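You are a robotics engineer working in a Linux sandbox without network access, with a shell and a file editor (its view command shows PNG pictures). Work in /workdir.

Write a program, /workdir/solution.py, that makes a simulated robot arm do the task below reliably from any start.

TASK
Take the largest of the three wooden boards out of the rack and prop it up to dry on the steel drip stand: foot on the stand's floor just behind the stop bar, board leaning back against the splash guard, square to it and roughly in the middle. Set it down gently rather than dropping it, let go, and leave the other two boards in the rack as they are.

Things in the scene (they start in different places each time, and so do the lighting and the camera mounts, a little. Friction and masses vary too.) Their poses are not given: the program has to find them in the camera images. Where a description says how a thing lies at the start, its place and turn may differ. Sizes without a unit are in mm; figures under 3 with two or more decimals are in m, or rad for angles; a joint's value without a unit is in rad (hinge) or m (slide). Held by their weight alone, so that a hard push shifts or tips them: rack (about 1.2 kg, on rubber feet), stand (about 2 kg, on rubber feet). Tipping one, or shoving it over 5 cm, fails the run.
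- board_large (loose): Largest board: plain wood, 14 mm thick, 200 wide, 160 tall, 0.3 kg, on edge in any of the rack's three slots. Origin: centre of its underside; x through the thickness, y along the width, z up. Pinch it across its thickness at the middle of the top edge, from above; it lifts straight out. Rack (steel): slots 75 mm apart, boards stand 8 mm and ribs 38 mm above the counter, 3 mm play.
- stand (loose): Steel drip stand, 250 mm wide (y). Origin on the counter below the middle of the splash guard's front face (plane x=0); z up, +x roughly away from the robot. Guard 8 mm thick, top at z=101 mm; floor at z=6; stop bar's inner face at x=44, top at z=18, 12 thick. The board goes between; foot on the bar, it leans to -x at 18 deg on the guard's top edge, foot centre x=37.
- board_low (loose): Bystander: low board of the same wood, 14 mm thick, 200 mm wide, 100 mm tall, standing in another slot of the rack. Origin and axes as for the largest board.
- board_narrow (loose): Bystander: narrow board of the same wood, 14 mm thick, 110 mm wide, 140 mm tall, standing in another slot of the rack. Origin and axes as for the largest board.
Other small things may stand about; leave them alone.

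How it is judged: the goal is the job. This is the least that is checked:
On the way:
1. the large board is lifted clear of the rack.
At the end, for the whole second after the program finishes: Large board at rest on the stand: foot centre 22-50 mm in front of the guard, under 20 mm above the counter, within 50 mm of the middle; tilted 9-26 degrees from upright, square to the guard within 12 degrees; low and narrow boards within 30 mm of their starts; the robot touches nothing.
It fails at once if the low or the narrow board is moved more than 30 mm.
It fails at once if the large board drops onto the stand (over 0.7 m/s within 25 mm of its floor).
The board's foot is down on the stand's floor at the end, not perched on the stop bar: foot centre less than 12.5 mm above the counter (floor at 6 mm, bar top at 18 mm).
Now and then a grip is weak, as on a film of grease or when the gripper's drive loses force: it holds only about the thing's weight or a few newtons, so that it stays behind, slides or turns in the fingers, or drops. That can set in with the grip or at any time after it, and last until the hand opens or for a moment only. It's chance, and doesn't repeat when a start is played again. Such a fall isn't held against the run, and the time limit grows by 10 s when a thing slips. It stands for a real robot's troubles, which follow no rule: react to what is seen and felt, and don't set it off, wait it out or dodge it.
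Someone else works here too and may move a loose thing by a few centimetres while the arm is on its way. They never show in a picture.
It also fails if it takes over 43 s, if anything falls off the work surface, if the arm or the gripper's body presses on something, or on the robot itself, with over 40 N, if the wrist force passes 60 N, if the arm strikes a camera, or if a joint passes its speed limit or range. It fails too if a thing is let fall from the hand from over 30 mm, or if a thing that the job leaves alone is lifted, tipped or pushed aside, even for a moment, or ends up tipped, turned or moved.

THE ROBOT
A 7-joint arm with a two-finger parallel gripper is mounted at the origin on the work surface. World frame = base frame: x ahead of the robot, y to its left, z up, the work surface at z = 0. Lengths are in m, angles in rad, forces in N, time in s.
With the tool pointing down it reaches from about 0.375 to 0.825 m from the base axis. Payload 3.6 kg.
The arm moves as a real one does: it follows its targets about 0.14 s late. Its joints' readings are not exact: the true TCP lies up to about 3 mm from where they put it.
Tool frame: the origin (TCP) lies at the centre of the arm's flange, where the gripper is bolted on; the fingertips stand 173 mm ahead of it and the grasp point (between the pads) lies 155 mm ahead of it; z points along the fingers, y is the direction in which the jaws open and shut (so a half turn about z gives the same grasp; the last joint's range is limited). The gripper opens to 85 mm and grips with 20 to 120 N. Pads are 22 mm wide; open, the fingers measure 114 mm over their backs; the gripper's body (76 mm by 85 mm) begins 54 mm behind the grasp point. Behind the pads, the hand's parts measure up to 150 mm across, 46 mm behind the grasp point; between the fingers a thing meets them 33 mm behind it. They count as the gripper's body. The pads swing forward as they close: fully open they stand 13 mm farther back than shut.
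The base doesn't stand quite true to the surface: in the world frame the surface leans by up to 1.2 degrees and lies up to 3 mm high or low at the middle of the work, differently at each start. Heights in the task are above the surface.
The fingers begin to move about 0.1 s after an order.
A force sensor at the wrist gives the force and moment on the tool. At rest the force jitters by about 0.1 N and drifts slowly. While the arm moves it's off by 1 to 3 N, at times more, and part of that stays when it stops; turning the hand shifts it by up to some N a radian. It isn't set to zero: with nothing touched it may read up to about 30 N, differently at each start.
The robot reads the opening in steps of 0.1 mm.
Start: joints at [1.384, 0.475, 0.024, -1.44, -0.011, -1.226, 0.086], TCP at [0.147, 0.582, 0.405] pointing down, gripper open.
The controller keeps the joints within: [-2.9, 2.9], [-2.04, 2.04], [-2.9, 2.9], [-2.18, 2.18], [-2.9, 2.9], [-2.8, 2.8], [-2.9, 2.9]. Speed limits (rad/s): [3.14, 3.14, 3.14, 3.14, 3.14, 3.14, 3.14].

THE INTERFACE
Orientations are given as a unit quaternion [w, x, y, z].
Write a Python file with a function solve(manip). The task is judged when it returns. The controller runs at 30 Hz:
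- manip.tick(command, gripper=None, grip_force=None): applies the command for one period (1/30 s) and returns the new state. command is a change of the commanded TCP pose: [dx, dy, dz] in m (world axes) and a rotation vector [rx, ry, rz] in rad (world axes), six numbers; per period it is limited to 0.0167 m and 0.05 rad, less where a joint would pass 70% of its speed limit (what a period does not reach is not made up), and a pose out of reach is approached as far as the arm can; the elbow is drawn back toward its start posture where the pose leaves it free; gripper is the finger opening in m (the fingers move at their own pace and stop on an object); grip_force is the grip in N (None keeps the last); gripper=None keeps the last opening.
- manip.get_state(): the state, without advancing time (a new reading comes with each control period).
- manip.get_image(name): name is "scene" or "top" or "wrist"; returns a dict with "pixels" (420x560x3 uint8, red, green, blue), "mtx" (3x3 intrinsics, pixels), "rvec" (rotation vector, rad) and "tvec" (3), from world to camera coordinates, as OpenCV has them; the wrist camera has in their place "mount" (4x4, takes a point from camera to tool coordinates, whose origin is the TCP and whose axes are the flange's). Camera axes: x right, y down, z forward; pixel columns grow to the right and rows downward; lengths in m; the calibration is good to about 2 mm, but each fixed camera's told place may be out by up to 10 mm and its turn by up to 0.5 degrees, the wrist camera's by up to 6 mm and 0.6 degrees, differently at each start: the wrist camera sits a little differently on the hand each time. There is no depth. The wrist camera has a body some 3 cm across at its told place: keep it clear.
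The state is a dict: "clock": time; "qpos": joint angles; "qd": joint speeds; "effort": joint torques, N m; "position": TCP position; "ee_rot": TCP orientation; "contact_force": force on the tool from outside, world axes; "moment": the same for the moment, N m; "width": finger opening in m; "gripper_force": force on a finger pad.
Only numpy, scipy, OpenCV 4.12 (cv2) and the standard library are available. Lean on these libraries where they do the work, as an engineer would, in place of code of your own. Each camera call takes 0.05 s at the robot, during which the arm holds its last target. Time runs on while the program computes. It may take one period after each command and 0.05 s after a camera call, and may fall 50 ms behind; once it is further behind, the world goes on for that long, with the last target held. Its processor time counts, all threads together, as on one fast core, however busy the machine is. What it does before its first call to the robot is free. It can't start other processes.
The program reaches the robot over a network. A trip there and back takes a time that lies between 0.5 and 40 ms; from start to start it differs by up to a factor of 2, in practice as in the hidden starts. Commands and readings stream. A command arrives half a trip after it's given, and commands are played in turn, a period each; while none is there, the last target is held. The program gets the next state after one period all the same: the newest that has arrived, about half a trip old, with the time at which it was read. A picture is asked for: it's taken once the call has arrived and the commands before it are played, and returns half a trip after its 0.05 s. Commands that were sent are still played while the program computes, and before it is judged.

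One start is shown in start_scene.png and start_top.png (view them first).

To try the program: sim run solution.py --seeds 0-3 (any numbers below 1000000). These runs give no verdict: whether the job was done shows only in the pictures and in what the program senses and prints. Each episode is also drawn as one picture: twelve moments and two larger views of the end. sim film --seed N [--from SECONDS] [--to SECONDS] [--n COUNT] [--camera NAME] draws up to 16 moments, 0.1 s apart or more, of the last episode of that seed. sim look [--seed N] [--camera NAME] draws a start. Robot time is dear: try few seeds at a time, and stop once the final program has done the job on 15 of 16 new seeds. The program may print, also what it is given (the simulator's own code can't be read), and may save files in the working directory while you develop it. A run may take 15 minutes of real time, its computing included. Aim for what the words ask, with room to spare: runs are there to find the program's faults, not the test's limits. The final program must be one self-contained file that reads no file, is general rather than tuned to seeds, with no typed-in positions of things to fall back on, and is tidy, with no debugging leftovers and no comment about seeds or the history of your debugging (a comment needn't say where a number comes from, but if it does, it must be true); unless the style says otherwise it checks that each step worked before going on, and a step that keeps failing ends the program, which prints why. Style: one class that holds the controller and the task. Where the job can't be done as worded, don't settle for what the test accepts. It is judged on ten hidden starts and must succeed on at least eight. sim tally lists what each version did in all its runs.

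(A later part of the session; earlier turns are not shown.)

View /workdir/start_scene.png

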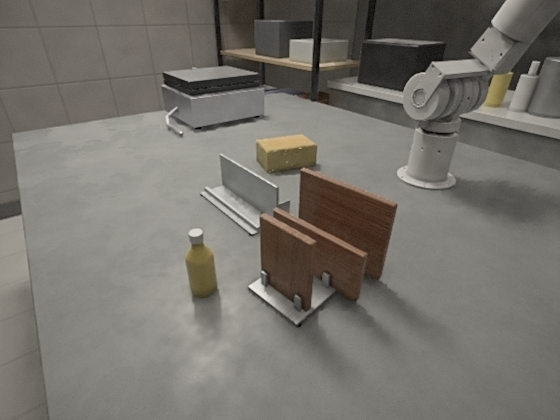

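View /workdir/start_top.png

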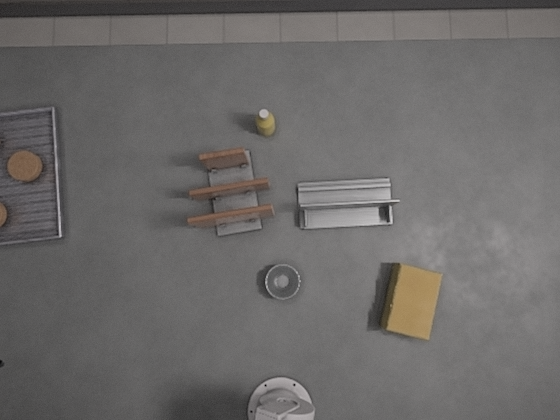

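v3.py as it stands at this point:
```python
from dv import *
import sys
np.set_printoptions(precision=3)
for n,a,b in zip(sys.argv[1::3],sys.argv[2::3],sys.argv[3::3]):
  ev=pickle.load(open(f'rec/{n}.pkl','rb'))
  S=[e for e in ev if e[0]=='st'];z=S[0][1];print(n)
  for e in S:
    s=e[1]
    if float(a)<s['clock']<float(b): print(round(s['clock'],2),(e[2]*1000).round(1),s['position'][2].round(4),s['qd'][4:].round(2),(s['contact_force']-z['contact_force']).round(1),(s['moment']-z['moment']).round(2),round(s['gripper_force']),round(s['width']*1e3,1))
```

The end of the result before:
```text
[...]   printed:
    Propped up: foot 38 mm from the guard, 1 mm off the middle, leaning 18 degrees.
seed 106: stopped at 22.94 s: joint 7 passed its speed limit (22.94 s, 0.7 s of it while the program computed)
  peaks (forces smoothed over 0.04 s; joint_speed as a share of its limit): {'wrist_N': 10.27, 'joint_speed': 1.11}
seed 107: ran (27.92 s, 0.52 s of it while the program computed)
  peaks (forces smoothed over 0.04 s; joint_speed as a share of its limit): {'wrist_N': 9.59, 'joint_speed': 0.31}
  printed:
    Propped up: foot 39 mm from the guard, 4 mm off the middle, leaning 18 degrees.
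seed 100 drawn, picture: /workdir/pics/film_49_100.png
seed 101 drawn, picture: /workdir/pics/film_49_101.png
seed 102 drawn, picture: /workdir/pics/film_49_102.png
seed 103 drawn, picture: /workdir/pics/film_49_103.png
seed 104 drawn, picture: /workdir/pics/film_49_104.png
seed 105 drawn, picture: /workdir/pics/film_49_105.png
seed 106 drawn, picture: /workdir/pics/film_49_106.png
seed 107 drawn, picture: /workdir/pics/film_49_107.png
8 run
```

```bash
cd /workdir; sim run dev.py --seeds 106 | tee o3.txt; n=$(grep -o "rec [0-9a-f]*" o3.txt | cut -c5-); python3 v3.py $n 19.5 24
```

View /workdir/pics/film_49_106.png

```text
seed 106: ran (27.28 s, 0.7 s of it while the program computed)
  peaks (forces smoothed over 0.04 s; joint_speed as a share of its limit): {'wrist_N': 10.04, 'joint_speed': 0.3}
  printed:
    0.1 survey [-0.63  0.81 -0.37] 0.7862075 [ 463.8 -158.3  168. ][ 0.   0.  -4.7] 0.9146 [525.2 322.9   0. ][ 0.  0. -9.] 0.5753
    3.9 board [ 462.9 -150.3  162.7][-0.   0.  -5.6] 1
    5.2 board low [ 463.8 -149.6  162.7][ 0.   0.  -5.6] 1
    7.6 closed [-0.23  0.97  8.28  0.18 -0.03 -0.08] 0.0135 46.72
    7.7 ref [-0.   1.1  0. ][ 0.   0.  -0.3] 1
    8.7 held [-0.   0.3  0.2][-0.5  0.   0. ] 1 [ 0.15  0.08 -2.92  0.01 -0.01 -0.  ] 0.0135 45.37
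    12.6 held [-0.   0.2  0.2][-0.5  0.   0. ] 1 [ 0.35  0.23 -3.15  0.01 -0.01  0.01] 0.0135 45.4
    12.6 stand [523.7 332.4   0.9][ -0.   -0.1 -10.4] 0.9565
    14.9 held [-0.   0.3 -0.2][-0.6 -0.   0. ] 1 [-0.01 -0.04  0.4  -0.01 -0.01  0.01] 0.0135 45.25
    14.9 stand [525.1 331.7   0.9][  0.2  -0.2 -10.4] 0.9275
    18.1 held [-0.   0.2  0.2][-0.5 -0.   0. ] 1 [-0.32  0.24  8.33  0.11  0.09  0.  ] 0.0135 46.73
    18.1 floor True [21.88 -0.72  5.44] [-0.32  0.24  8.33  0.11  0.09  0.  ]
    20.0 bar True [39.27 -1.44  9.76] [-3.69  0.48  1.29  0.1   1.15 -0.21]
    20.4 bar True [38.26 -2.42  7.79] [ 0.31 -0.13 -0.33 -0.    0.01  0.01]
    22.3 leant [37.  -0.8 12.1][ -0.  -15.5  -0.1] [ 0.24 -0.17  0.07  0.07  0.34 -0.01]
    23.1 down True [37.61 -0.2   7.5 ] [-2.28 -0.61  8.81 -0.15  0.39 -0.06]
    23.6 open [ 0.12 -0.01  2.82  0.03  0.17 -0.  ]
    25.9 on stand [33.3  1.7  6.7][  0.5 -16.8   0.2] 0.96
    Propped up: foot 33 mm from the guard, 2 mm off the middle, leaning 17 degrees.
    rec edc4e qmax [1.38 0.66 0.21 1.88 0.2  1.51 1.81]
    chatter 0.74 at 8.0
seed 106 drawn, picture: /workdir/pics/film_50_106.png
1 run
edc4e
19.53 [ 0.5 -0.1  0.  -0.  -0.   0. ] 0.3024 [-0.01 -0.02 -0.01] [-0.1 -0.1 -3. ] [-0.02 -0.   -0.01] 45 13.5
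19.57 [ 0.5 -0.1  0.  -0.  -0.   0. ] 0.3023 [-0.01 -0.02 -0.01] [-0.5  0.2 -2.8] [-0.   -0.   -0.02] 45 13.5
19.6 [ 0.5 -0.1  0.  -0.  -0.  -0. ] 0.3023 [-0.01 -0.02 -0.01] [-0.6 -0.2 -3.2] [-0.   -0.   -0.01] 45 13.5
19.63 [ 0.5 -0.1  0.  -0.  -0.   0. ] 0.3022 [-0.   -0.02 -0.01] [-0.4 -0.4 -3.2] [-0.    0.   -0.01] 45 13.5
19.67 [ 0.5 -0.1  0.  -0.  -0.   0. ] 0.3022 [-0.   -0.02 -0.01] [-0.3  0.1 -3.3] [ 0.01 -0.   -0.01] 45 13.5
19.7 [ 0.5 -0.1  0.  -0.  -0.   0. ] 0.3022 [-0.01 -0.02 -0.01] [-0.4  0.1 -2.8] [ 0.    0.   -0.01] 45 13.5
19.73 [ 0.5 -0.1  0.  -0.  -0.  -0. ] 0.3021 [-0.   -0.02 -0.01] [-0.5 -0.1 -2.9] [ 0.   -0.   -0.02] 45 13.5
19.77 [ 0.5 -0.1  0.  -0.  -0.  -0. ] 0.3021 [ 0.   -0.05  0.  ] [-0.7  0.1 -2.7] [ 0.07  0.16 -0.08] 45 13.5
19.8 [ 0.5 -0.1  0.  -0.  -0.   0. ] 0.3021 [-0.   -0.07 -0.02] [-0.5 -0.1 -2.9] [ 0.06  0.11 -0.05] 45 13.5
19.83 [ 0.5 -0.1  0.  -0.  -0.   0. ] 0.302 [-0.01 -0.06  0.  ] [-0.5  0.3 -2.9] [ 0.05  0.11 -0.05] 45 13.5
19.87 [ 0.5 -0.1  0.  -0.  -0.   0. ] 0.302 [ 0.   -0.02  0.01] [-1.7  0.1 -2.5] [ 0.03  0.33 -0.12] 45 13.5
19.9 [ 0.5 -0.1  0.  -0.  -0.  -0. ] 0.3019 [ 0.   -0.02 -0.01] [-2.9  0.2 -2.1] [ 0.07  0.68 -0.2 ] 45 13.5
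19.93 [ 0.5 -0.1  0.  -0.  -0.  -0. ] 0.3018 [ 0.   -0.02 -0.01] [-3.9  0.6 -2.1] [ 0.1   1.   -0.22] 45 13.5
19.97 [-3.6 -0.2 -0.5 -2.1  4.8 -1.9] 0.3017 [ 0.   -0.02 -0.01] [-4.5  0.7 -1.5] [ 0.1   1.31 -0.24] 45 13.5
20.0 [-0.  0.  0. -0.  0. -0.] 0.3015 [ 0.   -0.01 -0.01] [-5.8  0.9 -1.6] [ 0.15  1.62 -0.24] 45 13.5
20.03 [-0.2  0.   0.  -0.   0.  -0. ] 0.3014 [-0. -0.  0.] [-5.4  1.2 -2.3] [ 0.29  1.51 -0.25] 46 13.5
20.07 [-0.3  0.1  0.  -0.  -0.  -0. ] 0.3014 [ 0. -0. -0.] [-5.   0.6 -3.5] [ 0.12  1.47 -0.26] 45 13.5
20.1 [-0.3  0.1  0.   0.  -0.  -0. ] 0.3014 [ 0.  0. -0.] [-5.   0.9 -2.9] [ 0.27  1.46 -0.25] 45 13.5
20.13 [-0.3  0.1  0.   0.   0.  -0. ] 0.3014 [-0.    0.    0.01] [-5.   0.7 -3. ] [ 0.21  1.43 -0.25] 45 13.5
20.17 [-0.3  0.1  0.  -0.   0.  -0. ] 0.3014 [0.   0.   0.01] [-5.2  1.  -3.2] [ 0.23  1.45 -0.22] 45 13.5
20.2 [-0.3  0.1  0.  -0.   0.  -0. ] 0.3014 [-0.    0.    0.01] [-4.5  1.5 -1.8] [ 0.36  1.3  -0.22] 46 13.5
20.23 [-0.3  0.1  0.   0.   0.   0. ] 0.3012 [-0.    0.02  0.01] [-3.5  1.1 -2.2] [ 0.28  0.94 -0.2 ] 46 13.5
20.27 [-0.3  0.1  0.  -0.   0.  -0. ] 0.3009 [-0.    0.03  0.  ] [-2.2  0.7 -2.7] [ 0.16  0.64 -0.19] 45 13.5
20.3 [-0.3  0.1  0.  -0.  -0.  -0. ] 0.3005 [-0.    0.03  0.  ] [-1.4  0.6 -2.9] [ 0.1   0.41 -0.14] 45 13.5
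20.33 [-0.3  0.1  0.   0.  -0.  -0. ] 0.3001 [-0.    0.03  0.  ] [-0.8  0.4 -2.9] [ 0.07  0.2  -0.07] 45 13.5
20.37 [-0.3  0.1  0.   0.   0.  -0. ] 0.2998 [-0.    0.03  0.  ] [-0.1 -0.  -3.5] [ 0.01  0.02 -0.01] 45 13.5
20.4 [ 2.8 -0.8 -2.  -1.3  1.5 -0. ] 0.2997 [0.   0.04 0.01] [-0.3  0.  -3.4] [-0.01  0.01 -0.01] 45 13.5
20.43 [-0.  0.  0. -0. -0.  0.] 0.2998 [0.   0.04 0.  ] [-0.4  0.  -3.3] [-0.01 -0.   -0.01] 45 13.5
20.47 [-0.   0.   0.  -0.  -0.2  0. ] 0.2999 [0.   0.01 0.  ] [-0.5  0.1 -2.4] [-0.    0.03 -0.01] 45 13.5
20.5 [-0.1  0.   0.  -0.1 -0.4  0. ] 0.2997 [-0. -0. -0.] [-0.4  0.7 -3.4] [ 0.08  0.11 -0.06] 45 13.5
20.53 [-0.2  0.   0.  -0.1 -0.8  0. ] 0.2998 [-0.   -0.02 -0.  ] [-0.5  0.2 -3.2] [ 0.05  0.09 -0.04] 45 13.5
20.57 [-0.4  0.1  0.  -0.2 -1.4  0. ] 0.2999 [-0.  0. -0.] [-0.2  0.3 -2.6] [ 0.03  0.05 -0.03] 45 13.5
20.6 [-0.6  0.1  0.  -0.4 -2.2  0. ] 0.2998 [ 0. -0. -0.] [-0.7  0.3 -3.3] [ 0.02  0.03 -0.01] 45 13.5
20.63 [-0.9  0.2  0.  -0.5 -3.1  0. ] 0.2999 [-0. -0.  0.] [-0.8  0.3 -3.3] [ 0.1   0.15 -0.06] 45 13.5
20.67 [-1.2  0.2  0.1 -0.7 -4.   0. ] 0.2999 [-0.    0.02 -0.  ] [-0.8  0.5 -2.5] [ 0.08  0.15 -0.06] 45 13.5
20.7 [-1.5  0.3  0.1 -0.8 -4.9  0. ] 0.2995 [-0.    0.07  0.02] [-0.3  0.2 -2.8] [ 0.01  0.06 -0.03] 45 13.5
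20.73 [-1.7  0.3  0.1 -1.  -5.8  0.1] 0.2991 [-0.02  0.1   0.05] [-0.7  0.4 -3.6] [ 0.08  0.11 -0.05] 45 13.5
20.77 [-1.9  0.4  0.1 -1.1 -6.6  0.1] 0.2989 [-0.04  0.1   0.03] [-1.   1.2 -3.3] [ 0.16  0.22 -0.  ] 45 13.5
20.8 [-2.1  0.4  0.1 -1.2 -7.2  0.1] 0.2989 [-0.06  0.11  0.05] [-0.7  0.9 -3.2] [ 0.11  0.16 -0.01] 45 13.5
20.83 [-2.2  0.4  0.  -1.3 -7.6  0.1] 0.2989 [-0.05  0.18  0.04] [-1.2  0.8 -2.7] [ 0.17  0.44 -0.  ] 45 13.5
20.87 [-2.3  0.5  0.  -1.3 -7.9  0.1] 0.2989 [-0.06  0.21  0.09] [-2.8  1.  -3.2] [0.32 0.7  0.02] 45 13.5
20.9 [-2.3  0.5  0.  -1.3 -8.   0.1] 0.299 [-0.09  0.24  0.11] [-3.   1.3 -3.7] [0.36 0.85 0.08] 45 13.5
20.93 [-2.4  0.5 -0.  -1.4 -8.   0.1] 0.299 [-0.12  0.27  0.13] [-3.2  0.  -3.9] [0.2  0.79 0.07] 45 13.5
20.97 [-2.4  0.5 -0.  -1.3 -8.   0.1] 0.2992 [-0.12  0.29  0.14] [-2.8 -0.1 -2.8] [-0.03  0.63  0.03] 45 13.5
21.0 [-2.4  0.5 -0.  -1.3 -8.   0.1] 0.2994 [-0.12  0.31  0.16] [-2.5  0.2 -3.4] [-0.    0.5  -0.02] 45 13.5
21.03 [-2.3  0.5 -0.1 -1.3 -8.   0.1] 0.2997 [-0.12  0.31  0.2 ] [-1.3  0.1 -3.2] [ 0.02  0.34 -0.02] 45 13.5
21.07 [-2.3  0.5 -0.1 -1.3 -8.   0.1] 0.2999 [-0.13  0.32  0.2 ] [-0.7  0.2 -2.9] [ 0.02  0.16 -0.02] 45 13.5
21.1 [-2.3  0.5 -0.1 -1.3 -8.   0.1] 0.3001 [-0.13  0.31  0.14] [-0.6  0.1 -2.7] [ 0.04  0.05 -0.01] 45 13.5
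21.13 [-2.3  0.5 -0.1 -1.3 -8.   0.1] 0.3002 [-0.12  0.3   0.15] [-0.3 -0.3 -2.9] [ 0.03  0.08 -0.02] 45 13.5
21.17 [-2.3  0.5 -0.1 -1.3 -8.   0.1] 0.3002 [-0.13  0.3   0.16] [ 0.7  0.3 -2.9] [ 0.04  0.1  -0.01] 45 13.5
21.2 [-2.3  0.5 -0.2 -1.3 -8.   0.1] 0.3002 [-0.13  0.3   0.16] [ 0.2  0.4 -2.9] [ 0.03  0.12 -0.01] 45 13.5
21.23 [-2.3  0.5 -0.2 -1.3 -8.   0.1] 0.3001 [-0.13  0.3   0.16] [-0.5  0.1 -3.1] [ 0.03  0.13 -0.01] 45 13.5
21.27 [-2.3  0.5 -0.2 -1.3 -8.   0.1] 0.3 [-0.14  0.3   0.17] [ 0.2  0.4 -3.1] [ 0.04  0.14 -0.01] 45 13.5
21.3 [-2.3  0.5 -0.2 -1.3 -8.   0.1] 0.2999 [-0.14  0.3   0.17] [ 0.1  0.3 -3.5] [ 0.04  0.15 -0.01] 45 13.5
21.33 [-2.3  0.5 -0.2 -1.3 -8.   0.1] 0.2998 [-0.14  0.3   0.18] [-0.1  0.  -3.5] [ 0.04  0.16 -0.02] 45 13.5
21.37 [-2.3  0.5 -0.3 -1.3 -8.   0.1] 0.2996 [-0.15  0.3   0.18] [-0.2  0.2 -3.3] [ 0.04  0.17 -0.01] 45 13.5
21.4 [-2.3  0.5 -0.3 -1.3 -8.   0.1] 0.2994 [-0.15  0.3   0.19] [-0.   0.5 -3.3] [ 0.04  0.17 -0.01] 45 13.5
21.43 [-2.3  0.5 -0.3 -1.3 -8.   0.1] 0.2992 [-0.15  0.3   0.19] [ 0.2  0.  -3.2] [ 0.05  0.19 -0.01] 45 13.5
21.47 [-2.3  0.5 -0.3 -1.3 -8.   0.1] 0.299 [-0.15  0.3   0.2 ] [-0.3  0.4 -3.1] [ 0.05  0.2  -0.01] 45 13.5
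21.5 [-2.3  0.4 -0.3 -1.3 -8.   0.1] 0.2988 [-0.16  0.3   0.2 ] [-0.3  0.4 -3.2] [ 0.05  0.21 -0.02] 45 13.5
21.53 [-2.3  0.4 -0.4 -1.3 -8.   0.1] 0.2985 [-0.16  0.3   0.21] [ 0.1  0.3 -2.8] [ 0.05  0.22 -0.02] 45 13.5
21.57 [-2.3  0.4 -0.4 -1.3 -8.   0.1] 0.2982 [-0.16  0.3   0.21] [-0.3  0.7 -3.3] [ 0.05  0.24 -0.02] 45 13.5
21.6 [-2.3  0.4 -0.4 -1.3 -7.9  0.1] 0.298 [-0.17  0.3   0.22] [-0.4  1.1 -3.2] [ 0.06  0.24 -0.02] 45 13.5
21.63 [-2.2  0.4 -0.4 -1.3 -7.6  0.1] 0.2976 [-0.17  0.3   0.22] [-0.4  0.7 -2.7] [ 0.06  0.25 -0.01] 45 13.5
21.67 [-2.1  0.4 -0.4 -1.2 -7.2  0.1] 0.2973 [-0.17  0.3   0.22] [-0.3  0.1 -2.8] [ 0.06  0.26 -0.01] 45 13.5
21.7 [-1.9  0.4 -0.4 -1.1 -6.6  0.1] 0.2969 [-0.17  0.29  0.22] [-0.4  0.2 -3.2] [ 0.06  0.27 -0.01] 45 13.5
21.73 [-1.7  0.3 -0.3 -1.  -5.8  0.1] 0.2965 [-0.17  0.28  0.22] [-0.1  0.2 -2.7] [ 0.06  0.28 -0.02] 45 13.5
21.77 [-1.4  0.3 -0.3 -0.8 -4.9  0. ] 0.296 [-0.17  0.27  0.22] [-0.3  0.3 -2.9] [ 0.05  0.29 -0.02] 45 13.5
21.8 [-1.1  0.2 -0.2 -0.7 -4.   0. ] 0.2956 [-0.15  0.25  0.2 ] [-0.7  0.  -2.9] [ 0.05  0.31 -0.03] 45 13.5
21.83 [-0.9  0.2 -0.2 -0.5 -3.1  0. ] 0.2952 [-0.15  0.23  0.19] [-0.7  0.6 -3.8] [ 0.1   0.33 -0.01] 45 13.5
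21.87 [-0.6  0.1 -0.1 -0.4 -2.2  0. ] 0.2949 [-0.13  0.2   0.16] [-0.7  0.2 -3.3] [ 0.07  0.33 -0.02] 45 13.5
21.9 [-0.4  0.1 -0.1 -0.2 -1.4  0. ] 0.2945 [-0.11  0.18  0.14] [-0.3  0.6 -3.1] [ 0.07  0.33 -0.02] 45 13.5
21.93 [-0.2  0.  -0.1 -0.1 -0.8  0. ] 0.2943 [-0.09  0.15  0.12] [-0.2  0.3 -3.4] [ 0.07  0.34 -0.02] 45 13.5
21.97 [-0.1  0.  -0.  -0.1 -0.4  0. ] 0.294 [-0.08  0.12  0.09] [-0.5  0.4 -3.4] [ 0.07  0.35 -0.02] 45 13.5
22.0 [-0.   0.  -0.  -0.  -0.2  0. ] 0.2938 [-0.06  0.09  0.07] [-0.7  0.3 -2.8] [ 0.07  0.35 -0.03] 45 13.5
22.03 [-0.  0. -0. -0. -0.  0.] 0.2937 [-0.04  0.07  0.05] [-0.5  0.  -3.1] [ 0.08  0.35 -0.02] 45 13.5
22.07 [ 0.  0.  0. -0.  0.  0.] 0.2936 [-0.03  0.05  0.04] [-0.8  0.1 -3.2] [ 0.07  0.35 -0.02] 45 13.5
22.1 [ 0.  0.  0. -0.  0.  0.] 0.2935 [-0.02  0.03  0.03] [-0.6  0.2 -3.2] [ 0.08  0.35 -0.02] 45 13.5
22.13 [ 0.  0.  0. -0.  0.  0.] 0.2935 [-0.01  0.02  0.02] [-0.6  0.2 -3. ] [ 0.07  0.34 -0.02] 45 13.5
22.17 [ 0.  0.  0. -0.  0.  0.] 0.2935 [-0.01  0.01  0.01] [-0.6 -0.1 -3. ] [ 0.07  0.34 -0.02] 45 13.5
22.2 [ 0.  0.  0. -0.  0.  0.] 0.2934 [-0.    0.01  0.01] [-0.4 -0.  -3.1] [ 0.07  0.34 -0.02] 45 13.5
22.23 [ 0.  0.  0. -0.  0.  0.] 0.2934 [-0.    0.01  0.  ] [-0.4 -0.  -3.1] [ 0.07  0.34 -0.02] 45 13.5
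22.27 [ 0.  0.  0. -0.  0.  0.] 0.2934 [0. 0. 0.] [-0.1 -0.  -3. ] [ 0.08  0.34 -0.03] 45 13.5
22.3 [ 0.  0. -0.  0.  0. -0.] 0.2935 [ 0.  0. -0.] [-0.4  0.  -3.2] [ 0.07  0.34 -0.02] 45 13.5
22.33 [ 0.   0.  -0.2  0.   0.  -0. ] 0.2935 [ 0.  0. -0.] [-0. -0. -3.] [ 0.07  0.34 -0.02] 45 13.5
22.37 [ 0.   0.  -0.3  0.   0.  -0. ] 0.2935 [0. 0. 0.] [-0.   0.1 -3. ] [ 0.07  0.34 -0.02] 45 13.5
22.4 [ 0.   0.  -0.3  0.   0.  -0. ] 0.2935 [-0.  0.  0.] [-0.1  0.  -2.9] [ 0.07  0.34 -0.02] 45 13.5
22.43 [ 0.   0.  -0.3  0.   0.  -0. ] 0.2935 [-0.    0.01 -0.  ] [-0.3  0.2 -3.2] [ 0.07  0.34 -0.03] 45 13.5
22.47 [ 0.   0.  -0.3  0.   0.  -0. ] 0.2935 [ 0.    0.01 -0.  ] [-0.4  0.  -3. ] [ 0.07  0.35 -0.01] 45 13.5
22.5 [ 0.   0.  -0.3  0.   0.  -0. ] 0.2934 [-0.    0.01 -0.  ] [-0.3  0.  -3.1] [ 0.07  0.35 -0.02] 45 13.5
22.53 [ 0.   0.  -0.3  0.   0.  -0. ] 0.2934 [-0.    0.02 -0.  ] [-0.3  0.2 -3.1] [ 0.08  0.34 -0.02] 45 13.5
22.57 [ 0.   0.  -0.3  0.   0.  -0. ] 0.2934 [ 0.    0.02 -0.  ] [-0.4  0.1 -3.2] [ 0.07  0.35 -0.02] 45 13.5
22.6 [ 0.   0.  -0.3  0.   0.  -0. ] 0.2933 [0.   0.02 0.  ] [-0.4  0.2 -2.9] [ 0.07  0.34 -0.02] 45 13.5
22.63 [ 0.   0.  -0.3  0.   0.  -0. ] 0.2933 [-0.    0.02  0.  ] [-0.2  0.1 -3.1] [ 0.07  0.34 -0.02] 45 13.5
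22.67 [ 0.   0.  -0.3  0.   0.  -0. ] 0.2932 [-0.    0.02 -0.  ] [-0.4  0.  -2.9] [ 0.07  0.35 -0.02] 45 13.5
22.7 [ 0.   0.  -0.3  0.   0.  -0. ] 0.2931 [-0.    0.02  0.  ] [-0.4  0.  -3.2] [ 0.07  0.34 -0.02] 45 13.5
22.73 [ 0.   0.  -0.3  0.   0.  -0. ] 0.2931 [-0.    0.02  0.  ] [-0.3 -0.1 -2.9] [ 0.07  0.34 -0.02] 45 13.5
22.77 [ 0.   0.  -0.3  0.   0.  -0. ] 0.293 [-0.    0.02  0.  ] [-0.4  0.  -2.4] [ 0.06  0.33 -0.02] 45 13.5
22.8 [ 0.   0.  -0.3  0.   0.  -0. ] 0.2926 [0.   0.02 0.  ] [-0.3 -0.1 -2.9] [ 0.07  0.34 -0.01] 45 13.5
22.83 [ 0.   0.  -0.3  0.   0.  -0. ] 0.2921 [-0.    0.02 -0.  ] [-0.5  0.1 -2.6] [ 0.07  0.34 -0.02] 45 13.5
22.87 [ 0.   0.  -0.3  0.   0.  -0. ] 0.2915 [-0.    0.02  0.  ] [-0.4  0.2 -2.7] [ 0.07  0.34 -0.02] 45 13.5
22.9 [ 0.   0.  -0.3  0.   0.  -0. ] 0.2909 [0.01 0.02 0.01] [-0.7  0.  -3.1] [ 0.07  0.35 -0.02] 45 13.5
22.93 [ 0.   0.  -0.3  0.   0.  -0. ] 0.2904 [0.01 0.02 0.  ] [-0.7  0.  -3.2] [ 0.08  0.35 -0.02] 45 13.5
22.97 [ 0.   0.  -0.3  0.   0.  -0. ] 0.2898 [0.01 0.02 0.01] [-0.6 -0.1 -3. ] [ 0.07  0.35 -0.02] 45 13.5
23.0 [ 0.   0.  -0.3  0.   0.  -0. ] 0.2893 [0.01 0.02 0.  ] [-0.5 -0.4 -3.3] [ 0.07  0.35 -0.02] 45 13.5
23.03 [ 0.   0.  -0.3  0.   0.  -0. ] 0.2888 [0.   0.01 0.01] [-1.9 -0.3  2.5] [-0.02  0.31 -0.04] 46 13.5
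23.07 [ 0.   0.  -0.3  0.   0.  -0. ] 0.2888 [ 0.    0.01 -0.  ] [-2.6 -0.4  4.4] [-0.1   0.41 -0.06] 46 13.5
23.1 [-0.1 -0.5  2.4  0.6 -1.5  0.1] 0.2887 [-0.    0.02 -0.  ] [-2.9 -0.5  7. ] [-0.19  0.37 -0.08] 47 13.5
23.13 [0. 0. 0. 0. 0. 0.] 0.2886 [-0.    0.01 -0.  ] [-3.5 -0.4  8.8] [-0.24  0.37 -0.1 ] 47 13.5
23.17 [0. 0. 0. 0. 0. 0.] 0.2886 [0. 0. 0.] [-3.3 -0.1  7.2] [-0.15  0.4  -0.08] 47 13.5
23.2 [0. 0. 0. 0. 0. 0.] 0.2886 [-0.  0.  0.] [-2.9  0.   6.8] [-0.12  0.39 -0.08] 47 13.5
23.23 [0. 0. 0. 0. 0. 0.] 0.2886 [-0.01  0.03 -0.08] [-1.1  0.1  1.8] [-0.03  0.1  -0.03] 9 14.0
23.27 [0. 0. 0. 0. 0. 0.] 0.2883 [ 0.02 -0.   -0.  ] [-0.3  0.2 -0.5] [ 0.05  0.19 -0.01] 0 18.2
23.3 [0. 0. 0. 0. 0. 0.] 0.2883 [0. 0. 0.] [-0.8 -0.1 -0.1] [ 0.03  0.19 -0.02] 0 23.1
23.33 [0. 0. 0. 0. 0. 0.] 0.2883 [ 0.01 -0.    0.  ] [-0.3  0.2  0.1] [ 0.04  0.17 -0.02] 0 28.1
23.37 [0. 0. 0. 0. 0. 0.] 0.2882 [ 0.  0. -0.] [-0.4  0.  -0.1] [ 0.04  0.19 -0.03] 0 33.1
23.4 [0. 0. 0. 0. 0. 0.] 0.2883 [ 0. -0.  0.] [-0.6 -0.   0.3] [ 0.03  0.17 -0.02] 0 37.9
23.43 [0. 0. 0. 0. 0. 0.] 0.2883 [ 0.01 -0.   -0.02] [-0.5  0.1 -0.1] [ 0.03  0.18 -0.02] 0 42.9
23.47 [0. 0. 0. 0. 0. 0.] 0.2883 [ 0. -0. -0.] [-0.3  0.1 -0.3] [ 0.03  0.18 -0.02] 0 47.9
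23.5 [0. 0. 0. 0. 0. 0.] 0.2883 [ 0.01 -0.   -0.  ] [-0.1 -0.  -0.1] [ 0.04  0.17 -0.02] 0 49.8
23.53 [0. 0. 0. 0. 0. 0.] 0.2883 [ 0.  0. -0.] [-0.3 -0.  -0.2] [ 0.04  0.17 -0.02] 0 50.0
23.57 [0. 0. 0. 0. 0. 0.] 0.2883 [ 0. -0. -0.] [-0.5  0.1 -0.3] [ 0.03  0.18 -0.02] 0 50.0
23.6 [0. 0. 0. 0. 0. 0.] 0.2883 [ 0.  0. -0.] [-0.2  0.1 -0.3] [ 0.03  0.17 -0.02] 0 50.0
23.63 [-0.   0.   0.1  0.   0.   0. ] 0.2883 [ 0.  0. -0.] [-0.5 -0.1 -0.1] [ 0.03  0.18 -0.02] 0 50.0
23.67 [-0.1  0.   0.3  0.   0.   0. ] 0.2883 [ 0. -0. -0.] [-0.4 -0.1  0.1] [ 0.03  0.18 -0.02] 0 50.0
23.7 [-0.2  0.   0.8 -0.   0.   0. ] 0.2883 [ 0. -0. -0.] [-0.5  0.2  0.1] [ 0.03  0.18 -0.02] 0 50.0
23.73 [-0.4  0.1  1.4  0.   0.   0. ] 0.2883 [ 0.  0. -0.] [-0.4 -0.1 -0.1] [ 0.03  0.18 -0.02] 0 50.0
23.77 [-0.6  0.1  2.2  0.   0.  -0. ] 0.2883 [ 0.   -0.02 -0.  ] [-0.1 -0.2 -0.1] [ 0.05  0.16 -0.02] 0 50.0
23.8 [-0.8  0.2  3.   0.   0.   0. ] 0.2883 [ 0.   -0.05 -0.  ] [0.1 0.  0.2] [ 0.03  0.17 -0.02] 0 50.0
23.83 [-1.   0.2  3.7  0.   0.  -0. ] 0.2883 [ 0.01 -0.07 -0.  ] [ 0.4  0.  -0.7] [ 0.04  0.17 -0.02] 0 50.0
23.87 [-1.1  0.2  4.2  0.   0.  -0. ] 0.2888 [ 0.01 -0.11 -0.  ] [-0.8 -0.3 -0.6] [ 0.03  0.19 -0.03] 0 50.0
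23.9 [-1.2  0.2  4.4  0.   0.   0. ] 0.2902 [ 0.   -0.14 -0.  ] [-0.5  0.3 -0.4] [ 0.06  0.18 -0.03] 0 50.0
23.93 [-1.2  0.2  4.5  0.   0.   0. ] 0.2924 [-0.   -0.18 -0.  ] [ 0.8 -0.3 -1.2] [ 0.    0.12 -0.03] 0 50.0
23.97 [-1.2  0.2  4.5  0.   0.   0. ] 0.2953 [ 0.01 -0.21 -0.  ] [-0.2 -0.9 -0.5] [-0.02  0.19 -0.04] 0 50.0
```

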